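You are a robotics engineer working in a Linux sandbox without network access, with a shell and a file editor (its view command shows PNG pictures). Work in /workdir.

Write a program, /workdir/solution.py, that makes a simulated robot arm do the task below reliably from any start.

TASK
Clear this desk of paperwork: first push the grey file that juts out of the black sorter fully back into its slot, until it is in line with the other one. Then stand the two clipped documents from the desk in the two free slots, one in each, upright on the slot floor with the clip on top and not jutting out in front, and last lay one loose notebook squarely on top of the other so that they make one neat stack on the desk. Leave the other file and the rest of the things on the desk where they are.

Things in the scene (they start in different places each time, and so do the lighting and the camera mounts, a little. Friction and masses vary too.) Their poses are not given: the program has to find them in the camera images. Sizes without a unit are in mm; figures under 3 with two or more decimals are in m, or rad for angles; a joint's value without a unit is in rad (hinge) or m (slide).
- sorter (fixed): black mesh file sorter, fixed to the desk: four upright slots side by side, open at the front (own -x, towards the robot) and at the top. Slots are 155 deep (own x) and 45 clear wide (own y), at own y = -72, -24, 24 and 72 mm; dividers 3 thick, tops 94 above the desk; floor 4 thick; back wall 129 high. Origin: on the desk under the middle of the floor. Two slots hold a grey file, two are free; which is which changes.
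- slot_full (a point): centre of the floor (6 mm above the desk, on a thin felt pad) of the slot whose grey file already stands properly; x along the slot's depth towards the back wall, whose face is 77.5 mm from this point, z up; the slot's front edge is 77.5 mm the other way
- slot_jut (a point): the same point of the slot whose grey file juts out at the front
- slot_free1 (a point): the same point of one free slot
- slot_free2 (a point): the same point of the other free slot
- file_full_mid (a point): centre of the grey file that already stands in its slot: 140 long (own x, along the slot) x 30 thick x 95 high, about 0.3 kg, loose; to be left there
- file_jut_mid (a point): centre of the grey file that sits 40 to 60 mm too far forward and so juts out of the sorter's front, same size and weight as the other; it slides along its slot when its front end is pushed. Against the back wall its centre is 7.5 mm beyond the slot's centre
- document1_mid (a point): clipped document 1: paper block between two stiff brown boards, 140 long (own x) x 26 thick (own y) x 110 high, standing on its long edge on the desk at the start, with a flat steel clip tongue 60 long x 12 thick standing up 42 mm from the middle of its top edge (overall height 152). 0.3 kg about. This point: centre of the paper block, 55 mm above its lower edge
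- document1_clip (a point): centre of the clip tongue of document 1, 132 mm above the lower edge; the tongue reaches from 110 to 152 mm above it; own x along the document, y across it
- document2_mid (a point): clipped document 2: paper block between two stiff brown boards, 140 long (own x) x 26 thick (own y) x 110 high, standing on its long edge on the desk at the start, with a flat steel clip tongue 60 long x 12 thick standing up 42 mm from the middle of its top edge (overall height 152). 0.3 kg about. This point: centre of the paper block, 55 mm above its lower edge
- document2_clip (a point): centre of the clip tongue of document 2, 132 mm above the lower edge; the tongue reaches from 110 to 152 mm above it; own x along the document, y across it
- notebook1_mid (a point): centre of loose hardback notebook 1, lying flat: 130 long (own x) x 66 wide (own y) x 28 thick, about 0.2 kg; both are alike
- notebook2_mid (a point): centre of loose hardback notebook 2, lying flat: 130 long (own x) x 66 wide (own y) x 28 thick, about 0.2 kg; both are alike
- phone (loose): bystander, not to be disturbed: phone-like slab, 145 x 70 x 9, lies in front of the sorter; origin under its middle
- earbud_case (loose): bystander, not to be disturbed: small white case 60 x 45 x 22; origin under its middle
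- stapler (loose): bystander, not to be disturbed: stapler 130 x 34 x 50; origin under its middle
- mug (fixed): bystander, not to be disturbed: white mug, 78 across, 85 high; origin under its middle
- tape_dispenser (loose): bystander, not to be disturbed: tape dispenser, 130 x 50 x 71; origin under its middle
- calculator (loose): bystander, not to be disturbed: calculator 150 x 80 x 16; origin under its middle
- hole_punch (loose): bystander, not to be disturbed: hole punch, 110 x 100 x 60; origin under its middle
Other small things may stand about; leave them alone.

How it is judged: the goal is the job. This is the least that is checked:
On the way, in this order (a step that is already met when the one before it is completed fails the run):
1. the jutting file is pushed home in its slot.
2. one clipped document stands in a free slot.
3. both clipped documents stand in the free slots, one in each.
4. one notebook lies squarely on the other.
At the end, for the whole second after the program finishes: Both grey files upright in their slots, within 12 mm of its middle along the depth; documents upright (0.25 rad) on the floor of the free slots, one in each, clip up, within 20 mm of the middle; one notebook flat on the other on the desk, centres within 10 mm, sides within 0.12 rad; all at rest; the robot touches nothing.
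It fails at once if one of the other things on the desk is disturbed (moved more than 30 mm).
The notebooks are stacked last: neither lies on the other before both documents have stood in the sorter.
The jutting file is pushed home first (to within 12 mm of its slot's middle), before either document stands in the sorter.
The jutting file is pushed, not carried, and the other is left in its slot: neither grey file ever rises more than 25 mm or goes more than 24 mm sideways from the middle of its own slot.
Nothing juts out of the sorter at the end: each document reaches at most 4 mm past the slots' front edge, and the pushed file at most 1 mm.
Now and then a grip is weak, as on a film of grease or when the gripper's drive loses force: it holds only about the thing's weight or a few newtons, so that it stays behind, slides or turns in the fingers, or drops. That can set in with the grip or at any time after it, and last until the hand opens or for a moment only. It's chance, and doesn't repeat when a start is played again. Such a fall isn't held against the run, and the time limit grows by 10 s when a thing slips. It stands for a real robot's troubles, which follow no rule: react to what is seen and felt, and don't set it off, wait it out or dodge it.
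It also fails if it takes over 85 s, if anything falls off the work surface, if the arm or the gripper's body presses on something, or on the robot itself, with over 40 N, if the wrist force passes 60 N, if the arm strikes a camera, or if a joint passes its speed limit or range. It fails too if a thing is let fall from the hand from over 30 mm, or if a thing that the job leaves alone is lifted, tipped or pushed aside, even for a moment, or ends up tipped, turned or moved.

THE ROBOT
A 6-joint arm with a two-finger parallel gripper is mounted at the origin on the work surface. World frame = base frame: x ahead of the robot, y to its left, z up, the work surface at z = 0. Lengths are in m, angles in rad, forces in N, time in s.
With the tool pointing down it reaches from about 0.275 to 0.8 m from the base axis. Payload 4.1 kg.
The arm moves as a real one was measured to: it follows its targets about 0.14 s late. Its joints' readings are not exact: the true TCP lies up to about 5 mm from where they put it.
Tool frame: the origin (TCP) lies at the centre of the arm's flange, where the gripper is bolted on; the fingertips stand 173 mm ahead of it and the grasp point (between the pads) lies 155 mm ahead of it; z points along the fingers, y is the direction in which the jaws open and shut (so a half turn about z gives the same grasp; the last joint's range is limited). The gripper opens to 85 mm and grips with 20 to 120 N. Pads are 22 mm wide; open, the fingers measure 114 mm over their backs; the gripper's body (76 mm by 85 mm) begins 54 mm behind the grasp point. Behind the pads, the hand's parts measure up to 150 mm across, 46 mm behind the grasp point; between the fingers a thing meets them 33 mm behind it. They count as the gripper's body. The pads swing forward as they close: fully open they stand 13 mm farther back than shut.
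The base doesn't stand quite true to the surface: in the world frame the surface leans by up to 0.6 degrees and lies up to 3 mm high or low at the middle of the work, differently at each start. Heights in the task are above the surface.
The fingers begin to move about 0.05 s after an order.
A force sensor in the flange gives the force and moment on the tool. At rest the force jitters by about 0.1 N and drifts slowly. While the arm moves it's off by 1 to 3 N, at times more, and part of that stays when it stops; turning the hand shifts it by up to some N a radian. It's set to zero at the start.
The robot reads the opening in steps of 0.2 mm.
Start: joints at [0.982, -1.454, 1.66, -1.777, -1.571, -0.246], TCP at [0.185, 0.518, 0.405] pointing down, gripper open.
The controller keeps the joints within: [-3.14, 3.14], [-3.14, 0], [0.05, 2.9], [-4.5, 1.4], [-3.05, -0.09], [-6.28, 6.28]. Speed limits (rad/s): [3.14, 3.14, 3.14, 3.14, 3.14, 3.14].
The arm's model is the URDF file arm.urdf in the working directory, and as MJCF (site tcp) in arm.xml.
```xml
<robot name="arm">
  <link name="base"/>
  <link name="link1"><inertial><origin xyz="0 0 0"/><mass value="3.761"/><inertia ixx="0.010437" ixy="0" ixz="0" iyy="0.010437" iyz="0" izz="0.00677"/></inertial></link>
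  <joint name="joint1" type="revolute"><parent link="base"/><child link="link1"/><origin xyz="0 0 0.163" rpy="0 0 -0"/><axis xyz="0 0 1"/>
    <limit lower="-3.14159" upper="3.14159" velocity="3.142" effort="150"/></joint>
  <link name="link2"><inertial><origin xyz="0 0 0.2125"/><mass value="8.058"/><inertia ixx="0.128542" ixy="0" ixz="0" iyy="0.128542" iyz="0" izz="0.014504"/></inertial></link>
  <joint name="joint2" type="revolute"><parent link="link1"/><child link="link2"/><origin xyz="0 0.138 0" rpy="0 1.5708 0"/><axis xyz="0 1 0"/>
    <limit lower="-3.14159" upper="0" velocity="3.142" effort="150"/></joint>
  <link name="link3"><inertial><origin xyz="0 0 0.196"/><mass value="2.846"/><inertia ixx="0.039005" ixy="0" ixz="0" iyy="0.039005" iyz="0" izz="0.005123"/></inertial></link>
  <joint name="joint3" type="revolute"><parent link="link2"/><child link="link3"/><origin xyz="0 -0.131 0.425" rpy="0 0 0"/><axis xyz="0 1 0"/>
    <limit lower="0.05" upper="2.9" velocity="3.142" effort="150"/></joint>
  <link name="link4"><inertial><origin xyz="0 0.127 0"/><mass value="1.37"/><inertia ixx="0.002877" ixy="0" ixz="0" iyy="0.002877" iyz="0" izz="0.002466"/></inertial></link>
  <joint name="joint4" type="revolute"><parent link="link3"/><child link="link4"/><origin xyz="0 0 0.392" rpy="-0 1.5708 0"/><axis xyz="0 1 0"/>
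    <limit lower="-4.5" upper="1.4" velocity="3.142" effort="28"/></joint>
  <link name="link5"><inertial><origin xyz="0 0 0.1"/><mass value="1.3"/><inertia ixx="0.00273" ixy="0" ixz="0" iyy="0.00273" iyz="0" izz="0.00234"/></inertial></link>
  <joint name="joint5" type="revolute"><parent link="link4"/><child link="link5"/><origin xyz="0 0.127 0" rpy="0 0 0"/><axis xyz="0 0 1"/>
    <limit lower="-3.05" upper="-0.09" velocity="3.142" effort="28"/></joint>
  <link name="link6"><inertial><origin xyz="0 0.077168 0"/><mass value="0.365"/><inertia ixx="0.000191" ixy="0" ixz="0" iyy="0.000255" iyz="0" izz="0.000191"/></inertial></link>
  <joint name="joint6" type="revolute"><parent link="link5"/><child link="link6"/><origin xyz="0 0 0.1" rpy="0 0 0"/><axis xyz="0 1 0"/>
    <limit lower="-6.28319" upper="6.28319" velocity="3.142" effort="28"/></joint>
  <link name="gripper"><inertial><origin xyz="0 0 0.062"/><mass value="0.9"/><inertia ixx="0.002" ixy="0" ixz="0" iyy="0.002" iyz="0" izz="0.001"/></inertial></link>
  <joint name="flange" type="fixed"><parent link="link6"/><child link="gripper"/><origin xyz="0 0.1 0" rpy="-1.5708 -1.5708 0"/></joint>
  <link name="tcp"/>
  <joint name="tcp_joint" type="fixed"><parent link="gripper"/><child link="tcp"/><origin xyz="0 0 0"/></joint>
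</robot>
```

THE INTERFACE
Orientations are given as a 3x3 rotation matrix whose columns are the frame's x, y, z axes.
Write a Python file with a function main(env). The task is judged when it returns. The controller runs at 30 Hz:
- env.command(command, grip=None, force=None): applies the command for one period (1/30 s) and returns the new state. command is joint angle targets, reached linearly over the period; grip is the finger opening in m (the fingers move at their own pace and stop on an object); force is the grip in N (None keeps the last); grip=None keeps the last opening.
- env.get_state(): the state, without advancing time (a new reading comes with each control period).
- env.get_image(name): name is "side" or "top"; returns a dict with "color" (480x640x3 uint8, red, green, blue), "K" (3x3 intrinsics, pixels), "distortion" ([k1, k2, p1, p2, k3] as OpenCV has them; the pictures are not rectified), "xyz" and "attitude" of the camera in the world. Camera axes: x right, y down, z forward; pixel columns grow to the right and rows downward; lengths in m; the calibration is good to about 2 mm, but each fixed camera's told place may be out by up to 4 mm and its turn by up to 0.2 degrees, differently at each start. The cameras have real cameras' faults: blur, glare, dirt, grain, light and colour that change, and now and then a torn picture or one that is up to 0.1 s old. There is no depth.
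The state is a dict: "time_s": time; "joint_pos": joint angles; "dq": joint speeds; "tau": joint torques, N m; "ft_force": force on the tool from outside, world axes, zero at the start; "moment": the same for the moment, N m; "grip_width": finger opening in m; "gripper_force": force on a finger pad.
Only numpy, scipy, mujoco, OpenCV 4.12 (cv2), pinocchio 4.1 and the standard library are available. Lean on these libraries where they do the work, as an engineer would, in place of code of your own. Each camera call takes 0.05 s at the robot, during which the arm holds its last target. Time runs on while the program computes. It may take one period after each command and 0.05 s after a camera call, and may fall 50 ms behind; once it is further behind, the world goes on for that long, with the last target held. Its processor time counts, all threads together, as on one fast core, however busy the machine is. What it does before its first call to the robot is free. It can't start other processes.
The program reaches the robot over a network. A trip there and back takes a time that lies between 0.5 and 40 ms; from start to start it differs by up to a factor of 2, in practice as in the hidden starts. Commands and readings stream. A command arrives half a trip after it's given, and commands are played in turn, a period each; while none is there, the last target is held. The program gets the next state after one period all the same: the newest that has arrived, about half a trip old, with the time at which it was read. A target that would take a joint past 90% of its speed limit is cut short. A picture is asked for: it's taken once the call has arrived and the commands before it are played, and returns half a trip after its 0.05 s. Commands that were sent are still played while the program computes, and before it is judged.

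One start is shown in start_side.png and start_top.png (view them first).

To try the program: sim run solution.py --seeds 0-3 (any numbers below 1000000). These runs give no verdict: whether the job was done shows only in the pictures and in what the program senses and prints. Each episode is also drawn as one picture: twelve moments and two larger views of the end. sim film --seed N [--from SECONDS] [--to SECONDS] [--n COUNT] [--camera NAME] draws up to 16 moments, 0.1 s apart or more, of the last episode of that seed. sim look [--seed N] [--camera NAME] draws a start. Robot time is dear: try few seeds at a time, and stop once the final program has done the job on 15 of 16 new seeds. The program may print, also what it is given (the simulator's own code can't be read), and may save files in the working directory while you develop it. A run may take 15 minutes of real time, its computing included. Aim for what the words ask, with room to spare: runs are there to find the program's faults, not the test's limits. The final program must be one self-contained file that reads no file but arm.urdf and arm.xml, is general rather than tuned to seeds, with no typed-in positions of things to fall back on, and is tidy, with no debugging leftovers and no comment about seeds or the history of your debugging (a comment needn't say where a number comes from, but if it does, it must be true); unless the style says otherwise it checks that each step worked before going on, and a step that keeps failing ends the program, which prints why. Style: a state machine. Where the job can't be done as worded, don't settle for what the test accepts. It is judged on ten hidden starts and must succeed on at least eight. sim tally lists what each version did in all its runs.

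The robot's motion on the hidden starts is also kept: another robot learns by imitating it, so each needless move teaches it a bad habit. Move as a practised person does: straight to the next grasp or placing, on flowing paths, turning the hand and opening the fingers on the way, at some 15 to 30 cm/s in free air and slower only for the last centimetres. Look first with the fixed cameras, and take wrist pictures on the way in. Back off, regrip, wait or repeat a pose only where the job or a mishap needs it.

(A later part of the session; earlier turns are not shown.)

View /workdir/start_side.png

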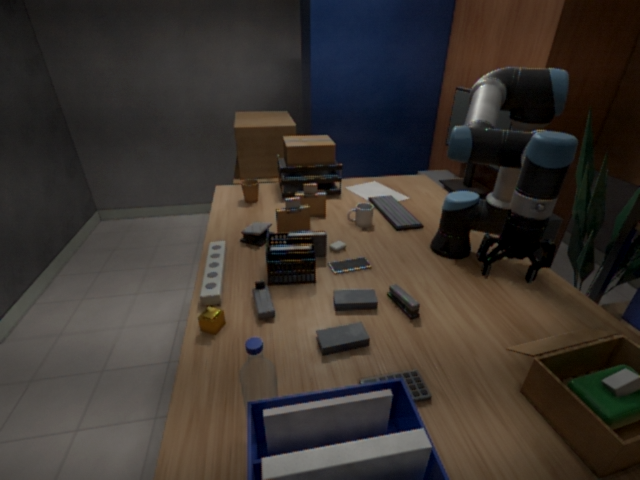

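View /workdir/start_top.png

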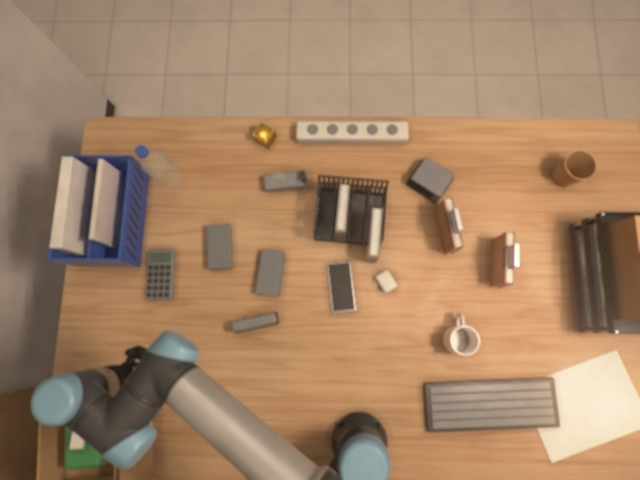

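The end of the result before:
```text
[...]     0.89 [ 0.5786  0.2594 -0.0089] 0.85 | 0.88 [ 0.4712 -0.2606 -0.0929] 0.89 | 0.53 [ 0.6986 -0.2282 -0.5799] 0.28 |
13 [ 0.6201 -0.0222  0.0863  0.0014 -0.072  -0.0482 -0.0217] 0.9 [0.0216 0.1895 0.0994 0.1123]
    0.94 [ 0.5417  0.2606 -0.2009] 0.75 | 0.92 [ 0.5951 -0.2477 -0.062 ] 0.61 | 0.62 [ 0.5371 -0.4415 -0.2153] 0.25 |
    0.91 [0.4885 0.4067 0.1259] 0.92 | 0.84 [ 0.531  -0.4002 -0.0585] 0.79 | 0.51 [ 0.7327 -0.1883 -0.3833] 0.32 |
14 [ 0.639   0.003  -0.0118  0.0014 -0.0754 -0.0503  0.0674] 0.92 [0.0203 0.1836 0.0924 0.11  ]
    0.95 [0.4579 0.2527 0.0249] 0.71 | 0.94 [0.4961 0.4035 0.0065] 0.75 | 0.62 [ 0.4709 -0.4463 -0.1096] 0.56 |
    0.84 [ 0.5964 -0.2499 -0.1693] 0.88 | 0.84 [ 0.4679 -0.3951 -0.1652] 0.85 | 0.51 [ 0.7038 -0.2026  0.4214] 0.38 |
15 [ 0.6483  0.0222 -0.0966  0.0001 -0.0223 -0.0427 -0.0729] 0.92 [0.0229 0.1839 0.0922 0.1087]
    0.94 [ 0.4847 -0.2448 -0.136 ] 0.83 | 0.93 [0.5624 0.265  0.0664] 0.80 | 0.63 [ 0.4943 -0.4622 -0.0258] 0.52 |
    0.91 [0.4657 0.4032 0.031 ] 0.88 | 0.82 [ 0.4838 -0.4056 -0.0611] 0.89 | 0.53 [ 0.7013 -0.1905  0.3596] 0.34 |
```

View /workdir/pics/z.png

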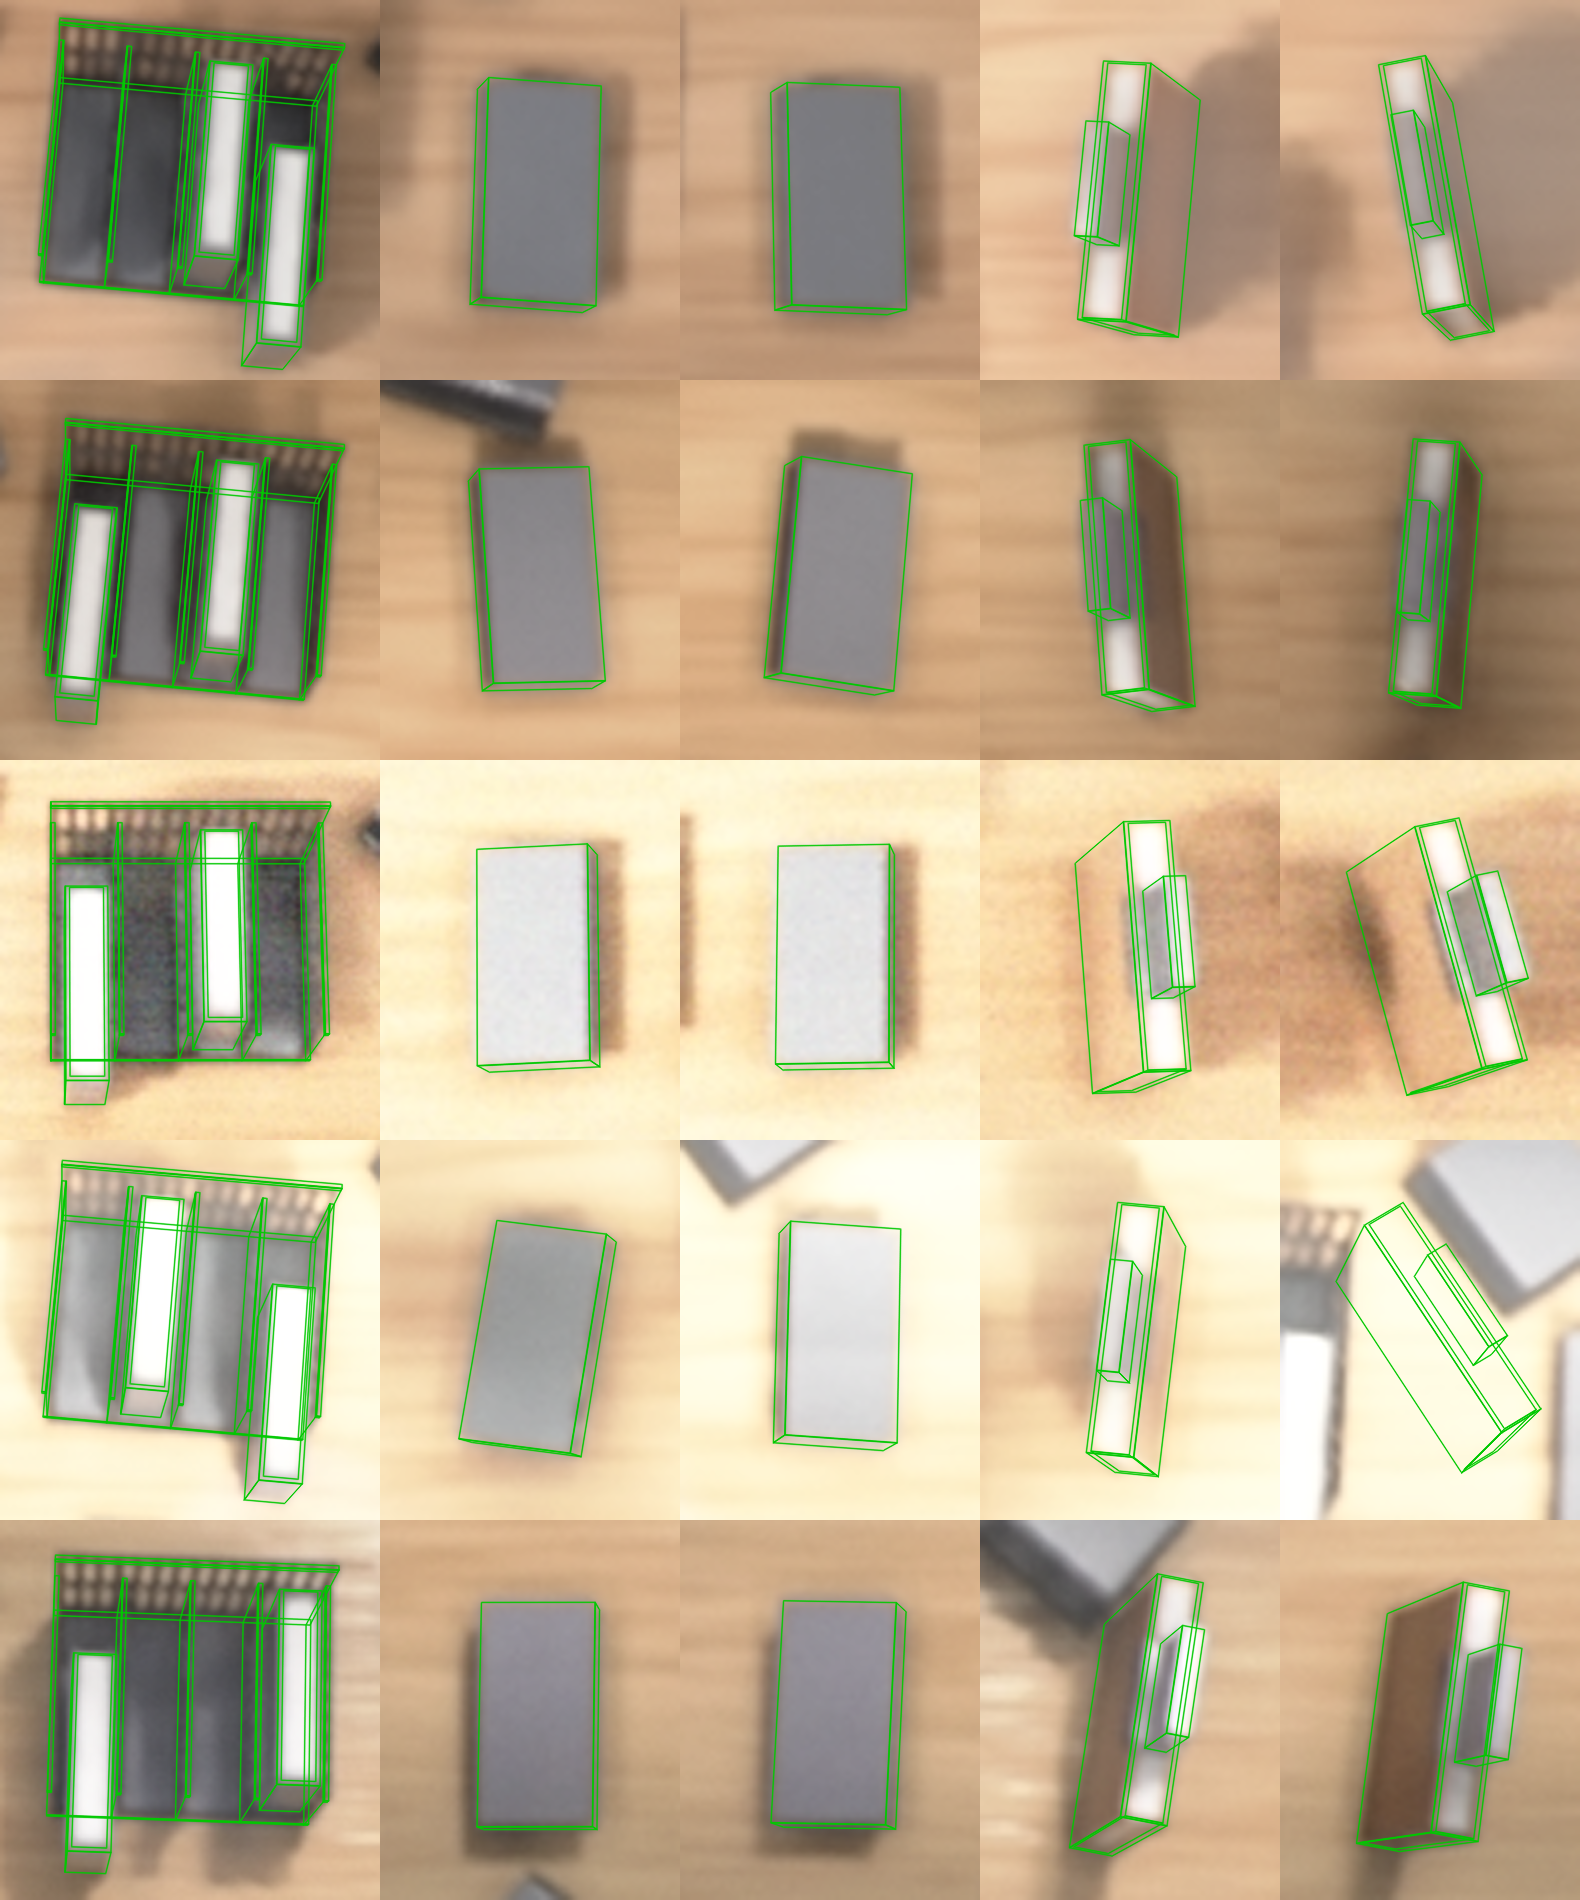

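```bash
cd /workdir; cat > arm.py <<'E'


# ---------------------------------------------------------------- arm
# A hand pose is (x, y, z, yaw, tilt): the grasp point, the heading across the jaws, and how far the
# fingers lean from straight down towards that heading.

PERIOD = 1 / 30
GRASP_OFFSET = 0.155
TIP_BEYOND_GRASP = 0.018
PAD_HALF_WIDTH = 0.011
FULL_OPENING = 0.085
FAST, NEAR, TOUCH = 0.28, 0.10, 0.02
ACCELERATION = 0.9
METRIC = np.array([1, 1, 1, 0.2, 0.25])  # Path length per unit of each pose coordinate.


def hand_rotation(pose):
    return Rotation.from_euler("ZYX", [pose[3], -pose[4], np.pi]).as_matrix()


def hand_pose(frame, offset, tilt=0.0):
    """The hand pose at an offset in the frame of a pose on the desk, and lined up with it."""
    return np.array([*to_world(frame, offset), frame[2], tilt])


def at_height(pose, z):
    return np.array([pose[0], pose[1], z, pose[3], pose[4]])


def trajectory(start, legs):
    """Hand poses, one per period, along legs (pose, top speed, radius by which to cut its corner)."""
    def length(step):
        return np.linalg.norm(step * METRIC, axis=-1)

    path, limits = [start], [0.0]
    for i, (corner, speed, radius) in enumerate(legs):
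        after, next_speed, next_radius = legs[min(i + 1, len(legs) - 1)]
        back, ahead = path[-1] - corner, after - corner
        entry = corner + back * min(1, radius / (length(back) + 1e-9))
        leave = corner + ahead * min(1, radius / max(length(ahead), radius + next_radius, 1e-9))
        for a, b, c, limit in ((path[-1], (path[-1] + entry) / 2, entry, speed), (entry, corner, leave, max(speed, next_speed))):
            size = length(b - a) + length(c - b)
            if size > 1e-5:
                u = np.linspace(0, 1, int(size / 0.002) + 3)[1:, None]
                path.extend((1 - u) ** 2 * a + 2 * u * (1 - u) * b + u ** 2 * c)
                limits.extend([limit] * len(u))
    if len(path) == 1:
        return [start]
    steps = np.diff(path, axis=0)
    ds = length(steps)
    bend = length(np.diff(steps / ds[:, None], axis=0)) / (ds[1:] + ds[:-1]) * 2
    v = np.zeros(len(path))
    v[1:-1] = np.minimum.reduce([limits[1:-1], limits[2:], np.sqrt(1.5 * ACCELERATION / (bend + 1e-6))])
    for i in range(len(ds)):
        v[i + 1] = min(v[i + 1], (v[i] ** 2 + 2 * ACCELERATION * ds[i]) ** 0.5)
    for i in reversed(range(len(ds))):
        v[i] = min(v[i], (v[i + 1] ** 2 + 2 * ACCELERATION * ds[i]) ** 0.5)
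    times = np.append(0, np.cumsum(2 * ds / (v[1:] + v[:-1])))
    ticks = np.arange(0, times[-1] + 2 * PERIOD, PERIOD)
    poses = np.transpose([np.interp(ticks, times, column) for column in np.transpose(path)])
    return gaussian_filter1d(poses, 1.0, axis=0, mode="nearest")


class Arm:
    def __init__(self, env):
        self.env = env
        self.model = mujoco.MjModel.from_xml_path("arm.xml")
        self.data = mujoco.MjData(self.model)
        self.state = env.get_state()
        self.joints = np.array(self.state["joint_pos"])
        point, rotation = self.forward(self.joints)
        heading = np.arctan2(rotation[1, 0], rotation[0, 0])
        self.half_turn = rot_z(heading - wrap_half_turn(heading))
        self.target = np.array([*point, wrap_half_turn(heading), 0.0])
        self.opening, self.grip_force = FULL_OPENING, 60.0

    def forward(self, joints):
        self.data.qpos[:] = joints
        mujoco.mj_kinematics(self.model, self.data)
        site = self.data.site("tcp")
        rotation = site.xmat.reshape(3, 3).copy()
        return site.xpos + GRASP_OFFSET * rotation[:, 2], rotation

    def inverse(self, pose, joints):
        goal, jacobian = hand_rotation(pose) @ self.half_turn, np.zeros((6, 6))
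        for _ in range(20):
            point, rotation = self.forward(joints)
            error = np.append(pose[:3] - point, Rotation.from_matrix(goal @ rotation.T).as_rotvec())
            if np.abs(error).max() < 2e-5:
                return joints
            mujoco.mj_comPos(self.model, self.data)
            mujoco.mj_jac(self.model, self.data, jacobian[:3], jacobian[3:], point, self.model.body("gripper").id)
            joints = joints + np.linalg.solve(jacobian.T @ jacobian + 1e-5 * np.eye(6), jacobian.T @ error)
        raise RuntimeError

    @property
    def point(self):
        return self.forward(self.state["joint_pos"])[0]

    @property
    def force(self):
        return np.asarray(self.state["ft_force"])

    @property
    def width(self):
        return self.state["grip_width"]

    def step(self, pose=None):
        if pose is not None:
            self.joints, self.target = self.inverse(pose, self.joints), pose
        self.state = self.env.command(self.joints, self.opening, self.grip_force)

    def move(self, legs, stop=lambda: False):
        for pose in trajectory(self.target, legs):
            self.step(pose)
            if stop():
                return True
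        return False
E
cat > t1.py <<'E'

def main(env):
    arm=Arm(env); print(arm.target)
    v=View([env.get_image('top') for _ in range(3)])
    p,q=find_sorter(v)
    al=WORK_AREA&~region(p,(-.5,.3),span(.28)); Y=np.linspace(-.48,.48,9)
    n=[b for _,b,_ in find_notebooks(v,al,Y,2)]
    for b in n: al&=~region(b,span(.2),span(.11))
    D=sorted([b for _,b,_ in find_documents(v,al,Y,2)],key=lambda b:abs(b[1]))
    free=[SLOT_Y[i] for i in range(4) if i not in (slot_at(p[4]),slot_at(p[6]))]
    if D[0][1]<0: free=free[::-1]
    def wait(k):
        for _ in range(k): arm.step()
    def go(g,h,last=[]): return [(at_height(arm.target,max(h,arm.target[2])),FAST,.04),(at_height(g,h),FAST,.04),(at_height(g,g[2]+.03),FAST,0),(g,NEAR,0)]
    def close(w,r=.002):
        env.mark('close')
        o=arm.width
        while o>w-.004: o-=r; arm.opening=o; arm.step()
        arm.opening=0; wait(10)
    def down(g):
        env.mark('down')
        wait(6); f0=arm.force[2]
        arm.move([(at_height(g,g[2]-.025),TOUCH,0)],lambda:arm.force[2]-f0>4)
        print('contact',arm.point[2]-g[2]+.01)
        arm.step(at_height(g,arm.point[2])); wait(8)
    T=.35; dx=TIP_BEYOND_GRASP*np.sin(T)+PAD_HALF_WIDTH*np.cos(T)
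    arm.opening=0
    a=hand_pose(p,(p[5]-.07-dx-.02,p[6],.06),T); b=hand_pose(p,(.002-.07-dx,p[6],.06),T)
    arm.move(go(a,.21)); env.mark('push'); arm.move([(b,.06,0)]); wait(8); arm.move([(hand_pose(p,(-.11,p[6],.08),T),NEAR,0)])
    for d,y in zip(D,free):
        arm.move([(at_height(arm.target,.2),FAST,0)]); arm.opening=.045
        arm.move(go(hand_pose(d,(0,0,.139)),.21)); close(.012)
        g=hand_pose(p,(-.003,y,.139+.016)); env.mark('carry'); arm.move(go(g,.28)); down(g); env.get_image('top'); env.get_image('side'); arm.opening=.03; wait(8)
    arm.move([(at_height(arm.target,.2),FAST,0)]); arm.opening=.085
    arm.move(go(hand_pose(n[0],(0,0,.020)),.21)); env.get_image('top'); env.get_image('side'); close(.066)
    g=hand_pose(n[1],(0,0,.058)); env.mark('carry'); arm.move(go(g,.21)); down(g); arm.opening=.085; wait(8)
    arm.move([(at_height(arm.target,.25),FAST,.04),(np.array([.25,.5*np.sign(g[1]),.25,0,0]),FAST,0)]); wait(5)
    v=View([env.get_image('top') for _ in range(3)])
    print(p, v.fit(sorter_with_files,p,[.001,.001,.01]+[.001]*4))
    for y in free:
        r,q=v.fit_pose(DOCUMENT,np.append(to_world(p,(0,y,0))[:2],p[2])); print(to_local(p,r)-(0,y),r[2]-p[2],q)
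    print(v.fit_pose(STACK,n[1])[0]-n[1])
E
cat > logw.py <<'E'

_main=main
def main(env):
    import pickle,os
    np.set_printoptions(precision=4,suppress=True,linewidth=200)
    L={'st':[],'im':[],'mark':[]}
    class E:
        def get_state(s): return env.get_state()
        def command(s,c,grip=None,force=None):
            st=env.command(c,grip,force); L['st'].append({**st,'cmd':np.array(c),'grip':grip}); return st
        def get_image(s,n):
            im=env.get_image(n); L['im'].append((n,len(L['st']),im)); return im
        def mark(s,m): L['mark'].append((m,len(L['st'])))
    try: _main(E())
    finally:
        f='data/l_%.5f.pkl'%L['im'][0][2]['xyz'][0]; pickle.dump(L,open(f,'wb')); print('SAVED',f)
E
cat > run.sh <<'E'
sim run $1 --seeds $2 > log; grep -v SAVED log; grep -E "^seed|SAVED" log | paste - - | awk '{gsub(":","",$2); system("mv "$NF" data/l"$2".pkl")}'
E
cat vis.py arm.py t1.py logw.py > dev.py; time bash run.sh dev.py 0-1; python3 -c "import matplotlib"
```

```text
seed 0: ran (35.03 s, 0.6 s of it while the program computed)
  peaks (forces smoothed over 0.04 s; joint_speed as a share of its limit): {'wrist_N': 18.85, 'joint_speed': 0.29}
  printed:
    [0.1849 0.518  0.2497 1.228  0.    ]
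    contact -0.0015680765408791018
    contact 0.0005773093276607213
    contact -0.00010538105471071153
    [ 0.6505 -0.0139 -0.1001 -0.0007 -0.0236 -0.057  -0.0702] (array([ 0.6509, -0.0151, -0.0969, -0.0017, -0.0227, -0.033 , -0.0697]), np.float64(0.5298529551637483))
    [-0.003  -0.0032] -0.011279318317969494 0.82047435494106
    [-0.0034 -0.0026] -0.01299116010564881 0.8367226412940686
    [-0.0014  0.0005 -0.0108]
seed 1: stopped at 19.92 s: the force at the wrist passed 60 N (19.92 s, 0.38 s of it while the program computed)
  peaks (forces smoothed over 0.04 s; joint_speed as a share of its limit): {'wrist_N': 63.25, 'joint_speed': 0.28}
  printed:
    [0.1849 0.518  0.2497 1.228  0.    ]
    contact -0.0006043121143275518
seed 0 drawn, picture: /workdir/pics/film_18_0.png
seed 1 drawn, picture: /workdir/pics/film_18_1.png
2 run

real	0m25.317s
user	0m0.027s
sys	0m0.020s
Traceback (most recent call last):
  File "<string>", line 1, in <module>
    import matplotlib
ModuleNotFoundError: No module named 'matplotlib'
```

View /workdir/pics/film_18_0.png

View /workdir/pics/film_18_1.png

```bash
cd /workdir; ls data/l*; cat > dump.py <<'E'
import pickle,sys,mujoco,numpy as np
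np.set_printoptions(precision=2,suppress=True,linewidth=200,floatmode='fixed',sign=' ')
m=mujoco.MjModel.from_xml_path('arm.xml');d=mujoco.MjData(m)
def fk(q):
    d.qpos[:]=q;mujoco.mj_kinematics(m,d);return (d.site_xpos[0]+.155*d.site_xmat[0].reshape(3,3)[:,2])*1000
def row(s): print('%.2f'%s['time_s'],'%.1f %.1f %.1f|%.1f %.1f %.1f'%(*fk(s['cmd']),*fk(s['joint_pos'])),'F %.1f %.1f %.1f M %.3f %.3f %.3f'%(*s['ft_force'],*s['moment']),'g %.1f %.1f %.1f'%(s['grip']*1e3,s['grip_width']*1e3,s['gripper_force']))
if __name__=='__main__':
  L=pickle.load(open(f'data/l{sys.argv[1]}.pkl','rb')); print(L['mark'])
  for a in sys.argv[2:]:
    k,i0,i1,st=map(int,a.split(',')); print(L['mark'][k]); b=L['mark'][k][1]
    for s in L['st'][b+i0:b+i1:st]: row(s)
E
python3 dump.py 0 0,0,56,2 1,0,34,1 2,0,100,10 3,6,40,2 7,0,24,1 9,16,38,2
```

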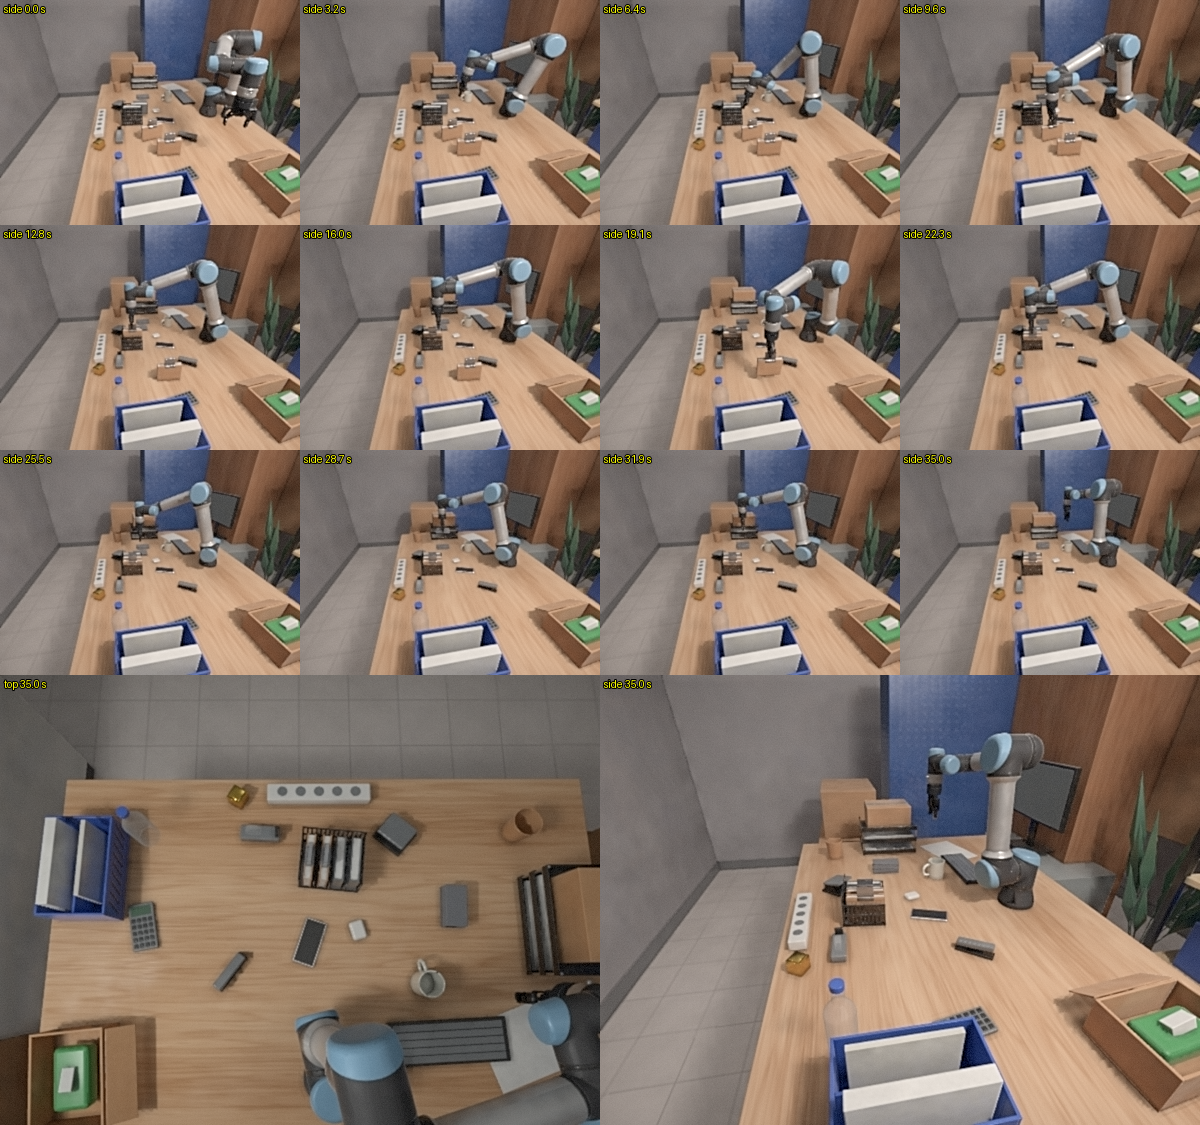

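```text
The path /workdir/pics/film_18_1.png does not exist. Please provide a valid path.
```

```text
data/l0.pkl
data/l1.pkl
Traceback (most recent call last):
  File "/workdir/dump.py", line 8, in <module>
    L=pickle.load(open(f'data/l{sys.argv[1]}.pkl','rb')); print(L['mark'])
_pickle.UnpicklingError: A load persistent id instruction was encountered, but no persistent_load function was specified.
```

```bash
cd /workdir; ls -la data/l* pics; df -h . /tmp; du -sh .; cat log | grep SAVED; xxd data/l0.pkl | head -3;  xxd data/l1.pkl | head -3; python3 dump.py 1; sim film --seed 1 --from 15 --to 19.9 --n 12
```

```text
-rw-r--r-- 1 agent agent 1643186 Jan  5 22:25 data/l0.pkl
-rw-r--r-- 1 agent agent 4883237 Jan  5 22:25 data/l1.pkl

pics:
total 26344
drwxr-xr-x 2 agent agent    4096 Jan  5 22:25 .
drwxr-xr-x 4 agent agent    4096 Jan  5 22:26 ..
-rw-r--r-- 1 agent agent 1845548 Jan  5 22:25 film_18_0.png
-rw-r--r-- 1 agent agent  389228 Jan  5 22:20 look_1.png
-rw-r--r-- 1 agent agent  270698 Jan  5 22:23 look_2.png
-rw-r--r-- 1 agent agent 2300076 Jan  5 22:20 m_side0.png
-rw-r--r-- 1 agent agent 2592774 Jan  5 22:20 m_side1.png
-rw-r--r-- 1 agent agent 2363157 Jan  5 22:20 m_side2.png
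-rw-r--r-- 1 agent agent 2310139 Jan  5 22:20 m_side3.png
-rw-r--r-- 1 agent agent 2132072 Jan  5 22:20 m_top0.png
-rw-r--r-- 1 agent agent 2158830 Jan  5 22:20 m_top1.png
-rw-r--r-- 1 agent agent 2151652 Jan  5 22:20 m_top2.png
-rw-r--r-- 1 agent agent 2195589 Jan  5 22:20 m_top3.png
-rw-r--r-- 1 agent agent 2976224 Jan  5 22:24 z.png
-rw-r--r-- 1 agent agent 3249494 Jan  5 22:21 z2.png
Filesystem      Size  Used Avail Use% Mounted on
/dev/vda        252G  2.2G   79G   3% /
/dev/vda        252G  2.2G   79G   3% /
146M	.
    SAVED data/l_0.31540.pkl
    SAVED data/l_0.31068.pkl
[('push', 98), ('close', 235), ('carry', 264), ('down', 343), ('close', 473), ('carry', 502)]
picture: /workdir/pics/part_0_1.png
bash: xxd: command not found
bash: xxd: command not found
```

```bash
cd /workdir; ls -la data/l* pics/film* pics/part*; rm pics/m_*; python3 dump.py 0; python3 dump.py 1 0,0,56,2 1,0,34,1 2,0,100,10 3,6,40,2 4,0,30,1 5,0,90,6  5,70,200,1
```

View /workdir/pics/part_0_1.png

```text
-rw-r--r-- 1 agent agent 1643186 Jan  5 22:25 data/l0.pkl
-rw-r--r-- 1 agent agent 4883237 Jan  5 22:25 data/l1.pkl
-rw-r--r-- 1 agent agent 1845548 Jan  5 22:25 pics/film_18_0.png
-rw-r--r-- 1 agent agent  716014 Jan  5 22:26 pics/part_0_1.png
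[('push', 98), ('close', 235), ('carry', 264), ('down', 343), ('close', 473), ('carry', 502)]
('push', 98)
3.90 491.5 44.1 60.1|491.2 44.1 65.7 F -9.6 -0.2 -1.6 M -0.048 0.592 -0.033 g 0.0 0.0 0.0
3.97 493.5 44.3 60.1|491.1 44.1 62.5 F -8.9 -0.2 -2.4 M -0.050 0.595 -0.043 g 0.0 0.0 0.0
4.03 497.1 44.6 60.0|491.6 44.2 61.0 F -9.5 -0.1 -1.8 M -0.053 0.619 -0.032 g 0.0 0.0 0.0
4.10 501.1 44.9 60.0|493.2 44.3 60.4 F -9.7 0.0 -2.3 M -0.047 0.634 -0.030 g 0.0 0.0 0.0
4.17 505.1 45.2 60.0|496.0 44.5 60.2 F -9.7 -0.2 -1.7 M -0.045 0.602 -0.038 g 0.0 0.0 0.0
4.23 509.1 45.5 60.0|499.5 44.7 60.1 F -8.9 -1.0 -2.0 M -0.042 0.591 -0.037 g 0.0 0.0 0.0
4.30 513.1 45.8 60.0|503.3 45.1 60.1 F -9.1 -0.0 -1.6 M -0.040 0.571 -0.038 g 0.0 0.0 0.0
4.37 517.1 46.1 60.0|507.2 45.3 60.1 F -9.1 -0.6 -0.8 M -0.040 0.581 -0.038 g 0.0 0.0 0.0
4.43 521.1 46.5 60.0|511.1 45.7 60.1 F -9.2 -0.9 -1.5 M -0.044 0.588 -0.040 g 0.0 0.0 0.0
4.50 525.1 46.8 60.0|515.1 46.0 60.1 F -8.8 -0.2 -0.8 M -0.047 0.574 -0.046 g 0.0 0.0 0.0
4.57 529.0 47.1 60.0|519.0 46.3 60.0 F -10.0 -0.1 -1.2 M -0.033 0.904 -0.020 g 0.0 0.0 0.7
4.63 533.0 47.4 60.0|523.0 46.6 60.0 F -9.3 -0.3 -1.3 M -0.051 0.838 -0.037 g 0.0 0.0 0.6
4.70 537.0 47.7 60.0|526.9 46.9 60.0 F -10.1 -1.1 -2.1 M -0.044 0.839 -0.034 g 0.0 0.0 0.5
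4.77 541.0 48.0 60.0|530.9 47.2 60.0 F -10.0 -0.1 -1.4 M -0.053 0.837 -0.032 g 0.0 0.0 0.5
4.83 545.0 48.3 60.0|534.9 47.5 60.0 F -10.1 -0.3 -1.2 M -0.056 0.842 -0.037 g 0.0 0.0 0.5
4.90 549.0 48.6 60.0|538.9 47.8 59.9 F -10.5 -0.3 -1.6 M -0.056 0.851 -0.033 g 0.0 0.0 0.5
4.97 553.0 48.9 60.0|542.9 48.2 59.9 F -10.3 -1.6 -2.2 M -0.051 0.858 -0.053 g 0.0 0.0 0.5
5.03 556.6 49.2 60.0|546.9 48.5 59.9 F -10.3 -0.6 -1.6 M -0.054 0.859 -0.040 g 0.0 0.0 0.4
5.10 558.6 49.4 60.0|550.8 48.8 59.9 F -9.7 0.4 -2.5 M -0.051 0.846 -0.026 g 0.0 0.0 0.4
5.17 559.0 49.4 60.0|554.3 49.1 59.9 F -9.8 -0.2 -1.9 M -0.060 0.796 -0.036 g 0.0 0.0 0.4
5.23 559.0 49.4 60.0|556.8 49.3 59.9 F -9.4 0.9 -2.1 M -0.053 0.793 -0.024 g 0.0 0.0 0.4
5.30 559.0 49.4 60.0|558.0 49.4 59.9 F -10.0 -0.5 -1.8 M -0.057 0.803 -0.036 g 0.0 0.0 0.5
5.37 559.0 49.4 60.0|558.6 49.4 59.9 F -10.1 -0.1 -1.4 M -0.054 0.824 -0.038 g 0.0 0.0 0.5
5.43 559.0 49.4 60.0|558.8 49.4 59.9 F -10.0 -0.5 -1.5 M -0.058 0.837 -0.042 g 0.0 0.0 0.5
5.50 558.1 49.4 60.7|558.8 49.4 59.9 F -10.2 -0.6 -1.5 M -0.058 0.837 -0.037 g 0.0 0.0 0.5
5.57 555.2 49.1 63.0|558.8 49.4 60.0 F -8.9 -0.0 -1.2 M -0.046 0.630 -0.041 g 0.0 0.0 0.1
5.63 550.3 48.7 66.8|558.0 49.3 60.7 F -8.4 0.1 -1.7 M -0.040 0.523 -0.047 g 0.0 0.0 0.0
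5.70 545.1 48.3 70.9|555.6 49.2 62.5 F -8.5 -0.7 -2.5 M -0.044 0.527 -0.043 g 0.0 0.0 0.0
('close', 235)
8.47 544.9 261.3 139.0|544.8 261.3 143.4 F -7.4 -0.2 -0.3 M -0.005 0.021 -0.034 g 43.1 45.1 0.0
8.50 544.9 261.3 139.0|544.8 261.3 141.9 F -6.9 -0.1 0.1 M -0.007 0.017 -0.031 g 41.1 45.1 0.0
8.53 544.9 261.3 139.0|544.8 261.3 140.8 F -7.9 -0.0 0.1 M -0.005 0.025 -0.032 g 39.1 43.8 0.0
8.57 544.9 261.3 139.0|544.8 261.3 140.1 F -7.7 -0.2 -0.0 M -0.010 0.022 -0.035 g 37.1 42.1 0.0
8.60 544.9 261.3 139.0|544.8 261.3 139.7 F -7.8 0.5 0.0 M -0.007 0.023 -0.032 g 35.1 40.1 0.0
8.63 544.9 261.3 139.0|544.9 261.3 139.4 F -7.8 0.2 0.7 M -0.006 0.020 -0.033 g 33.1 37.8 0.0
8.67 544.9 261.3 139.0|544.9 261.3 139.3 F -7.9 0.1 0.5 M -0.007 0.021 -0.031 g 31.1 35.9 0.0
8.70 544.9 261.3 139.0|544.9 261.3 139.2 F -7.8 -0.0 0.5 M -0.004 0.022 -0.034 g 29.1 33.9 0.0
8.73 544.9 261.3 139.0|544.9 261.3 139.1 F -7.4 -0.1 0.3 M -0.007 0.025 -0.037 g 27.1 31.9 0.0
8.77 544.9 261.3 139.0|544.9 261.3 139.1 F -7.3 -0.3 0.7 M -0.007 0.023 -0.028 g 25.1 29.9 0.0
8.80 544.9 261.3 139.0|544.9 261.3 139.1 F -7.8 0.0 0.2 M -0.011 0.021 -0.031 g 23.1 27.9 0.0
8.83 544.9 261.3 139.0|544.9 261.3 139.0 F -7.8 0.1 0.8 M -0.006 0.020 -0.031 g 21.1 25.9 0.0
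8.87 544.9 261.3 139.0|544.9 261.3 139.0 F -7.8 -0.0 0.8 M -0.006 0.016 -0.038 g 19.1 23.9 0.0
8.90 544.9 261.3 139.0|544.9 261.3 139.0 F -7.5 0.1 0.9 M -0.008 0.017 -0.034 g 17.1 21.9 0.0
8.93 544.9 261.3 139.0|544.9 261.3 139.0 F -7.8 -0.1 0.6 M -0.008 0.028 -0.033 g 15.1 19.9 0.0
8.97 544.9 261.3 139.0|544.9 261.3 139.0 F -7.5 -0.1 0.8 M -0.008 0.024 -0.032 g 13.1 17.9 0.0
9.00 544.9 261.3 139.0|544.9 261.3 139.0 F -7.5 -0.1 0.9 M -0.011 0.016 -0.037 g 11.1 15.9 0.0
9.03 544.9 261.3 139.0|544.9 261.3 139.0 F -7.3 -0.6 0.8 M -0.083 0.029 -0.026 g 9.1 13.9 0.2
9.07 544.9 261.3 139.0|544.9 261.3 139.0 F -8.1 1.2 1.2 M -0.180 0.087 0.059 g 7.1 12.0 6.1
9.10 544.9 261.3 139.0|544.9 261.3 139.0 F -7.3 0.6 -0.5 M 0.287 -0.056 -0.058 g 0.0 11.2 60.1
9.13 544.9 261.3 139.0|544.9 261.3 139.1 F -7.9 -0.3 1.1 M 0.021 0.064 -0.043 g 0.0 11.2 60.6
9.17 544.9 261.3 139.0|544.9 261.3 139.1 F -8.0 -0.7 1.5 M 0.016 0.058 -0.041 g 0.0 11.2 60.7
9.20 544.9 261.3 139.0|544.9 261.3 139.1 F -7.7 -0.3 1.2 M 0.022 0.052 -0.039 g 0.0 11.2 60.7
9.23 544.9 261.3 139.0|544.9 261.3 139.1 F -7.7 -0.2 1.5 M 0.022 0.056 -0.039 g 0.0 11.2 60.7
9.27 544.9 261.3 139.0|544.9 261.4 139.1 F -7.4 -0.3 1.5 M 0.016 0.050 -0.040 g 0.0 11.2 60.7
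9.30 544.9 261.3 139.0|544.9 261.3 139.1 F -7.6 -0.4 1.6 M 0.023 0.054 -0.040 g 0.0 11.2 60.7
9.33 544.9 261.3 139.0|544.9 261.3 139.1 F -7.6 -0.4 1.5 M 0.027 0.055 -0.038 g 0.0 11.2 60.7
9.37 544.9 261.3 139.0|544.9 261.4 139.1 F -7.4 -0.5 1.6 M 0.019 0.054 -0.040 g 0.0 11.2 60.7
9.40 544.9 261.3 139.0|544.9 261.3 139.1 F -7.6 -0.5 1.3 M 0.025 0.056 -0.039 g 0.0 11.2 60.7
9.43 544.9 261.3 139.4|544.9 261.3 139.1 F -7.4 -0.3 1.4 M 0.018 0.053 -0.046 g 0.0 11.2 60.7
9.47 544.9 261.3 140.2|544.9 261.3 139.1 F -7.5 -0.4 1.5 M 0.021 0.053 -0.038 g 0.0 11.2 60.7
9.50 544.9 261.3 141.6|544.9 261.3 139.1 F -7.2 -0.1 0.2 M 0.060 -0.060 -0.045 g 0.0 11.2 60.6
9.53 544.9 261.3 144.1|544.9 261.3 139.2 F -7.7 -0.2 -2.5 M 0.057 -0.030 -0.032 g 0.0 11.2 60.2
9.57 544.9 261.3 147.5|544.7 261.3 139.3 F -7.6 -0.4 -3.3 M -0.015 0.087 -0.039 g 0.0 11.2 59.9
('carry', 264)
9.43 544.9 261.3 139.4|544.9 261.3 139.1 F -7.4 -0.3 1.4 M 0.018 0.053 -0.046 g 0.0 11.2 60.7
9.77 544.9 261.3 188.9|544.5 261.3 153.9 F -7.6 -0.3 -4.2 M -0.001 0.049 -0.039 g 0.0 11.2 59.9
10.10 548.8 249.8 271.0|545.6 260.6 234.5 F -6.0 0.7 -3.3 M 0.132 0.097 -0.030 g 0.0 11.2 59.9
10.43 576.4 169.1 280.0|562.0 212.3 278.5 F -7.6 0.8 -1.6 M 0.061 0.072 -0.022 g 0.0 11.2 59.9
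10.77 606.6 80.8 280.0|591.8 125.2 279.7 F -8.8 1.2 -4.0 M -0.007 0.041 -0.027 g 0.0 11.2 59.9
11.10 636.6 -7.1 279.3|621.9 36.9 279.7 F -8.1 -0.0 -3.0 M 0.001 0.058 -0.026 g 0.0 11.2 59.9
11.43 647.8 -39.7 219.1|645.6 -32.5 258.2 F -8.0 -2.3 -2.9 M -0.253 -0.032 -0.030 g 0.0 11.2 60.0
11.77 647.8 -39.7 170.1|647.6 -39.6 188.6 F -7.0 -0.2 -3.4 M -0.017 0.036 -0.027 g 0.0 11.2 60.0
12.10 647.8 -39.7 155.0|647.5 -39.7 157.4 F -6.5 0.2 -4.6 M -0.011 0.034 -0.034 g 0.0 11.2 60.0
12.43 647.8 -39.7 153.3|647.6 -39.7 154.3 F -7.5 -0.7 -2.4 M -0.025 0.027 -0.031 g 0.0 11.2 60.0
('down', 343)
12.27 647.8 -39.7 154.9|647.6 -39.7 154.9 F -7.2 -0.0 -3.4 M -0.013 0.032 -0.024 g 0.0 11.2 60.0
12.33 647.8 -39.7 154.3|647.6 -39.7 154.7 F -7.2 -0.5 -2.7 M -0.015 0.030 -0.032 g 0.0 11.2 60.0
12.40 647.8 -39.7 153.7|647.6 -39.6 154.5 F -7.2 -0.6 -2.6 M -0.015 0.027 -0.033 g 0.0 11.2 60.0
12.47 647.8 -39.7 152.7|647.6 -39.7 154.1 F -7.3 -0.1 -2.2 M -0.013 0.027 -0.038 g 0.0 11.2 60.0
12.53 647.8 -39.7 151.5|647.6 -39.7 153.6 F -7.5 -0.2 -2.4 M -0.020 0.026 -0.022 g 0.0 11.2 60.0
12.60 647.8 -39.7 150.1|647.6 -39.7 152.7 F -7.4 0.1 -2.1 M -0.013 0.023 -0.024 g 0.0 11.2 60.0
12.67 647.8 -39.7 148.8|647.6 -39.7 151.6 F -7.4 0.2 -1.9 M -0.015 0.020 -0.028 g 0.0 11.2 60.0
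12.73 647.8 -39.7 147.5|647.6 -39.7 150.4 F -7.6 -0.4 -2.1 M -0.019 0.024 -0.027 g 0.0 11.2 60.0
12.80 647.8 -39.7 146.1|647.6 -39.7 149.1 F -7.4 -0.2 -2.9 M -0.015 0.038 -0.030 g 0.0 11.2 60.0
12.87 647.8 -39.7 144.8|647.6 -39.7 147.7 F -7.0 -0.1 -3.2 M -0.007 0.037 -0.023 g 0.0 11.2 60.0
12.93 647.8 -39.7 143.5|647.6 -39.7 146.4 F -6.7 0.1 -2.9 M -0.012 0.038 -0.019 g 0.0 11.2 60.0
13.00 647.8 -39.7 142.1|647.6 -39.7 145.1 F -7.0 -1.2 -2.6 M -0.015 0.028 -0.040 g 0.0 11.2 60.0
13.07 647.8 -39.7 144.4|647.8 -39.7 144.2 F -10.4 -0.2 13.2 M 0.166 0.881 -0.016 g 0.0 11.2 62.5
13.13 647.8 -39.7 144.4|648.1 -39.8 144.2 F -10.9 -0.1 14.8 M 0.267 1.032 -0.032 g 0.0 11.2 62.8
13.20 647.8 -39.7 144.4|648.0 -39.8 144.3 F -6.7 -0.5 3.4 M 0.092 -0.193 -0.024 g 0.0 11.2 60.9
13.27 647.8 -39.7 144.4|647.9 -39.7 144.4 F -6.2 0.1 0.9 M 0.015 -0.253 -0.035 g 0.0 11.2 60.6
13.33 647.8 -39.7 144.4|647.9 -39.7 144.4 F -6.4 -0.1 0.5 M -0.004 -0.247 -0.034 g 0.0 11.2 60.5
('close', 473)
16.57 483.5 -392.2 139.0|483.5 -392.1 143.6 F -9.2 0.5 -0.7 M -0.018 0.032 -0.053 g 43.1 45.1 0.0
16.60 483.5 -392.2 139.0|483.5 -392.1 142.0 F -8.6 0.8 -0.3 M -0.017 0.028 -0.048 g 41.1 45.1 0.0
16.63 483.5 -392.2 139.0|483.5 -392.2 141.0 F -8.5 1.1 -0.2 M -0.019 0.032 -0.047 g 39.1 43.8 0.0
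16.67 483.5 -392.2 139.0|483.5 -392.2 140.2 F -8.8 0.5 0.3 M -0.022 0.026 -0.049 g 37.1 42.1 0.0
16.70 483.5 -392.2 139.0|483.5 -392.2 139.7 F -9.1 0.6 0.4 M -0.028 0.022 -0.053 g 35.1 40.1 0.0
16.73 483.5 -392.2 139.0|483.5 -392.2 139.5 F -8.7 0.6 0.7 M -0.024 0.029 -0.059 g 33.1 37.8 0.0
16.77 483.5 -392.2 139.0|483.5 -392.2 139.3 F -8.9 0.4 0.6 M -0.024 0.026 -0.062 g 31.1 35.9 0.0
16.80 483.5 -392.2 139.0|483.5 -392.2 139.2 F -8.9 0.4 0.4 M -0.023 0.020 -0.059 g 29.1 33.9 0.0
16.83 483.5 -392.2 139.0|483.5 -392.2 139.1 F -8.8 0.5 0.1 M -0.019 0.027 -0.057 g 27.1 31.9 0.0
16.87 483.5 -392.2 139.0|483.5 -392.2 139.1 F -8.5 0.4 0.6 M -0.017 0.025 -0.056 g 25.1 29.9 0.0
16.90 483.5 -392.2 139.0|483.5 -392.2 139.1 F -8.5 0.6 0.5 M -0.018 0.027 -0.056 g 23.1 27.9 0.0
16.93 483.5 -392.2 139.0|483.5 -392.2 139.0 F -8.9 -0.8 0.9 M -0.233 0.077 -0.053 g 21.1 25.9 0.0
16.97 483.5 -392.2 139.0|483.5 -392.2 139.0 F -9.2 -1.4 1.3 M -0.286 0.097 -0.053 g 19.1 23.9 0.1
17.00 483.5 -392.2 139.0|483.5 -392.2 139.0 F -9.3 -0.7 1.2 M -0.429 0.134 -0.040 g 17.1 21.9 0.8
17.03 483.5 -392.2 139.0|483.5 -392.2 139.0 F -9.3 -1.7 1.3 M -0.414 0.168 -0.046 g 15.1 19.9 0.4
17.07 483.5 -392.2 139.0|483.5 -392.2 139.0 F -9.3 -0.4 0.4 M -0.339 0.091 -0.043 g 13.1 17.9 0.7
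17.10 483.5 -392.2 139.0|483.5 -392.2 139.1 F -9.4 -0.7 0.9 M -0.374 0.129 -0.044 g 11.1 15.9 0.5
17.13 483.5 -392.2 139.0|483.5 -392.3 139.0 F -9.2 0.1 0.7 M -0.238 0.057 -0.045 g 9.1 13.9 0.6
17.17 483.5 -392.2 139.0|483.5 -392.3 139.1 F -9.9 -2.0 -1.0 M -0.924 0.306 -0.085 g 7.1 12.2 14.4
17.20 483.5 -392.2 139.0|483.5 -392.1 139.0 F -7.8 -2.0 1.0 M -1.052 0.235 -0.089 g 0.0 11.2 61.0
17.23 483.5 -392.2 139.0|483.5 -392.2 139.1 F -8.3 1.1 1.2 M 0.000 0.105 -0.038 g 0.0 11.2 61.0
17.27 483.5 -392.2 139.0|483.5 -392.2 139.1 F -8.4 1.0 0.7 M -0.022 0.141 -0.042 g 0.0 11.2 61.0
17.30 483.5 -392.2 139.0|483.5 -392.2 139.1 F -9.0 1.4 0.8 M -0.020 0.147 -0.046 g 0.0 11.2 61.0
17.33 483.5 -392.2 139.0|483.5 -392.2 139.1 F -9.0 1.1 0.7 M -0.018 0.149 -0.041 g 0.0 11.2 61.0
17.37 483.5 -392.2 139.0|483.5 -392.2 139.1 F -8.3 0.8 0.7 M -0.016 0.155 -0.044 g 0.0 11.2 61.0
17.40 483.5 -392.2 139.0|483.5 -392.2 139.0 F -8.6 1.0 1.1 M -0.016 0.149 -0.049 g 0.0 11.2 61.0
17.43 483.5 -392.2 139.0|483.5 -392.2 139.0 F -8.7 1.2 1.0 M -0.013 0.149 -0.042 g 0.0 11.2 61.0
17.47 483.5 -392.2 139.0|483.5 -392.2 139.0 F -8.7 1.1 0.8 M -0.013 0.147 -0.044 g 0.0 11.2 61.0
17.50 483.5 -392.2 139.0|483.5 -392.2 139.0 F -8.5 1.1 0.7 M -0.014 0.147 -0.047 g 0.0 11.2 61.0
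17.53 483.5 -392.2 139.4|483.5 -392.2 139.0 F -8.4 0.9 0.8 M -0.016 0.147 -0.046 g 0.0 11.2 61.0
('carry', 502)
17.53 483.5 -392.2 139.4|483.5 -392.2 139.0 F -8.4 0.9 0.8 M -0.016 0.147 -0.046 g 0.0 11.2 61.0
17.73 483.5 -392.2 157.5|483.3 -392.0 141.2 F -8.2 1.5 -3.7 M -0.015 0.060 -0.049 g 0.0 11.2 60.6
17.93 483.5 -392.2 207.5|483.4 -392.1 166.0 F -8.3 2.4 -4.4 M -0.009 0.061 -0.053 g 0.0 11.2 60.6
18.13 485.1 -388.3 260.1|483.8 -392.4 216.6 F -8.3 1.7 -3.4 M -0.030 0.073 -0.046 g 0.0 11.2 60.6
18.33 498.9 -353.8 279.8|487.5 -383.1 263.2 F -7.6 -0.5 -1.9 M -0.226 0.153 -0.058 g 0.0 11.2 60.6
18.53 519.6 -302.2 280.0|503.0 -344.4 278.4 F -9.7 -0.6 -0.3 M -0.080 0.081 -0.060 g 0.0 11.2 60.6
18.73 540.3 -250.5 280.0|523.4 -293.6 279.7 F -9.2 -1.6 -2.0 M -0.017 0.065 -0.056 g 0.0 11.2 60.6
18.93 561.0 -198.8 280.0|544.1 -242.0 279.8 F -7.7 -1.3 -2.1 M -0.022 0.058 -0.063 g 0.0 11.2 60.6
19.13 581.8 -147.1 280.0|564.8 -190.4 279.8 F -8.7 -2.1 -3.3 M -0.019 0.053 -0.056 g 0.0 11.2 60.6
19.33 602.5 -95.4 280.0|585.5 -138.8 279.8 F -7.9 -1.2 -2.3 M -0.013 0.051 -0.041 g 0.0 11.2 60.6
19.53 623.2 -43.8 280.0|606.2 -87.1 279.8 F -7.4 -1.9 -3.1 M -0.013 0.060 -0.044 g 0.0 11.2 60.6
19.73 640.3 -1.2 269.1|626.8 -36.9 279.3 F -10.3 -19.0 3.5 M -7.063 0.987 -0.029 g 0.0 11.2 75.3
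('carry', 502)
19.87 643.9 7.8 240.7|638.2 -14.8 272.8 F -7.5 -49.8 18.0 M -19.736 0.353 0.155 g 0.0 11.5 196.0
19.90 644.0 8.1 231.5|640.4 -11.4 269.0 F -6.6 -60.1 23.6 M -23.681 -0.187 0.272 g 0.0 11.5 216.5
Traceback (most recent call last):
  File "/workdir/dump.py", line 8, in <module>
    L=pickle.load(open(f'data/l{sys.argv[1]}.pkl','rb')); print(L['mark'])
_pickle.UnpicklingError: A load persistent id instruction was encountered, but no persistent_load function was specified.
```

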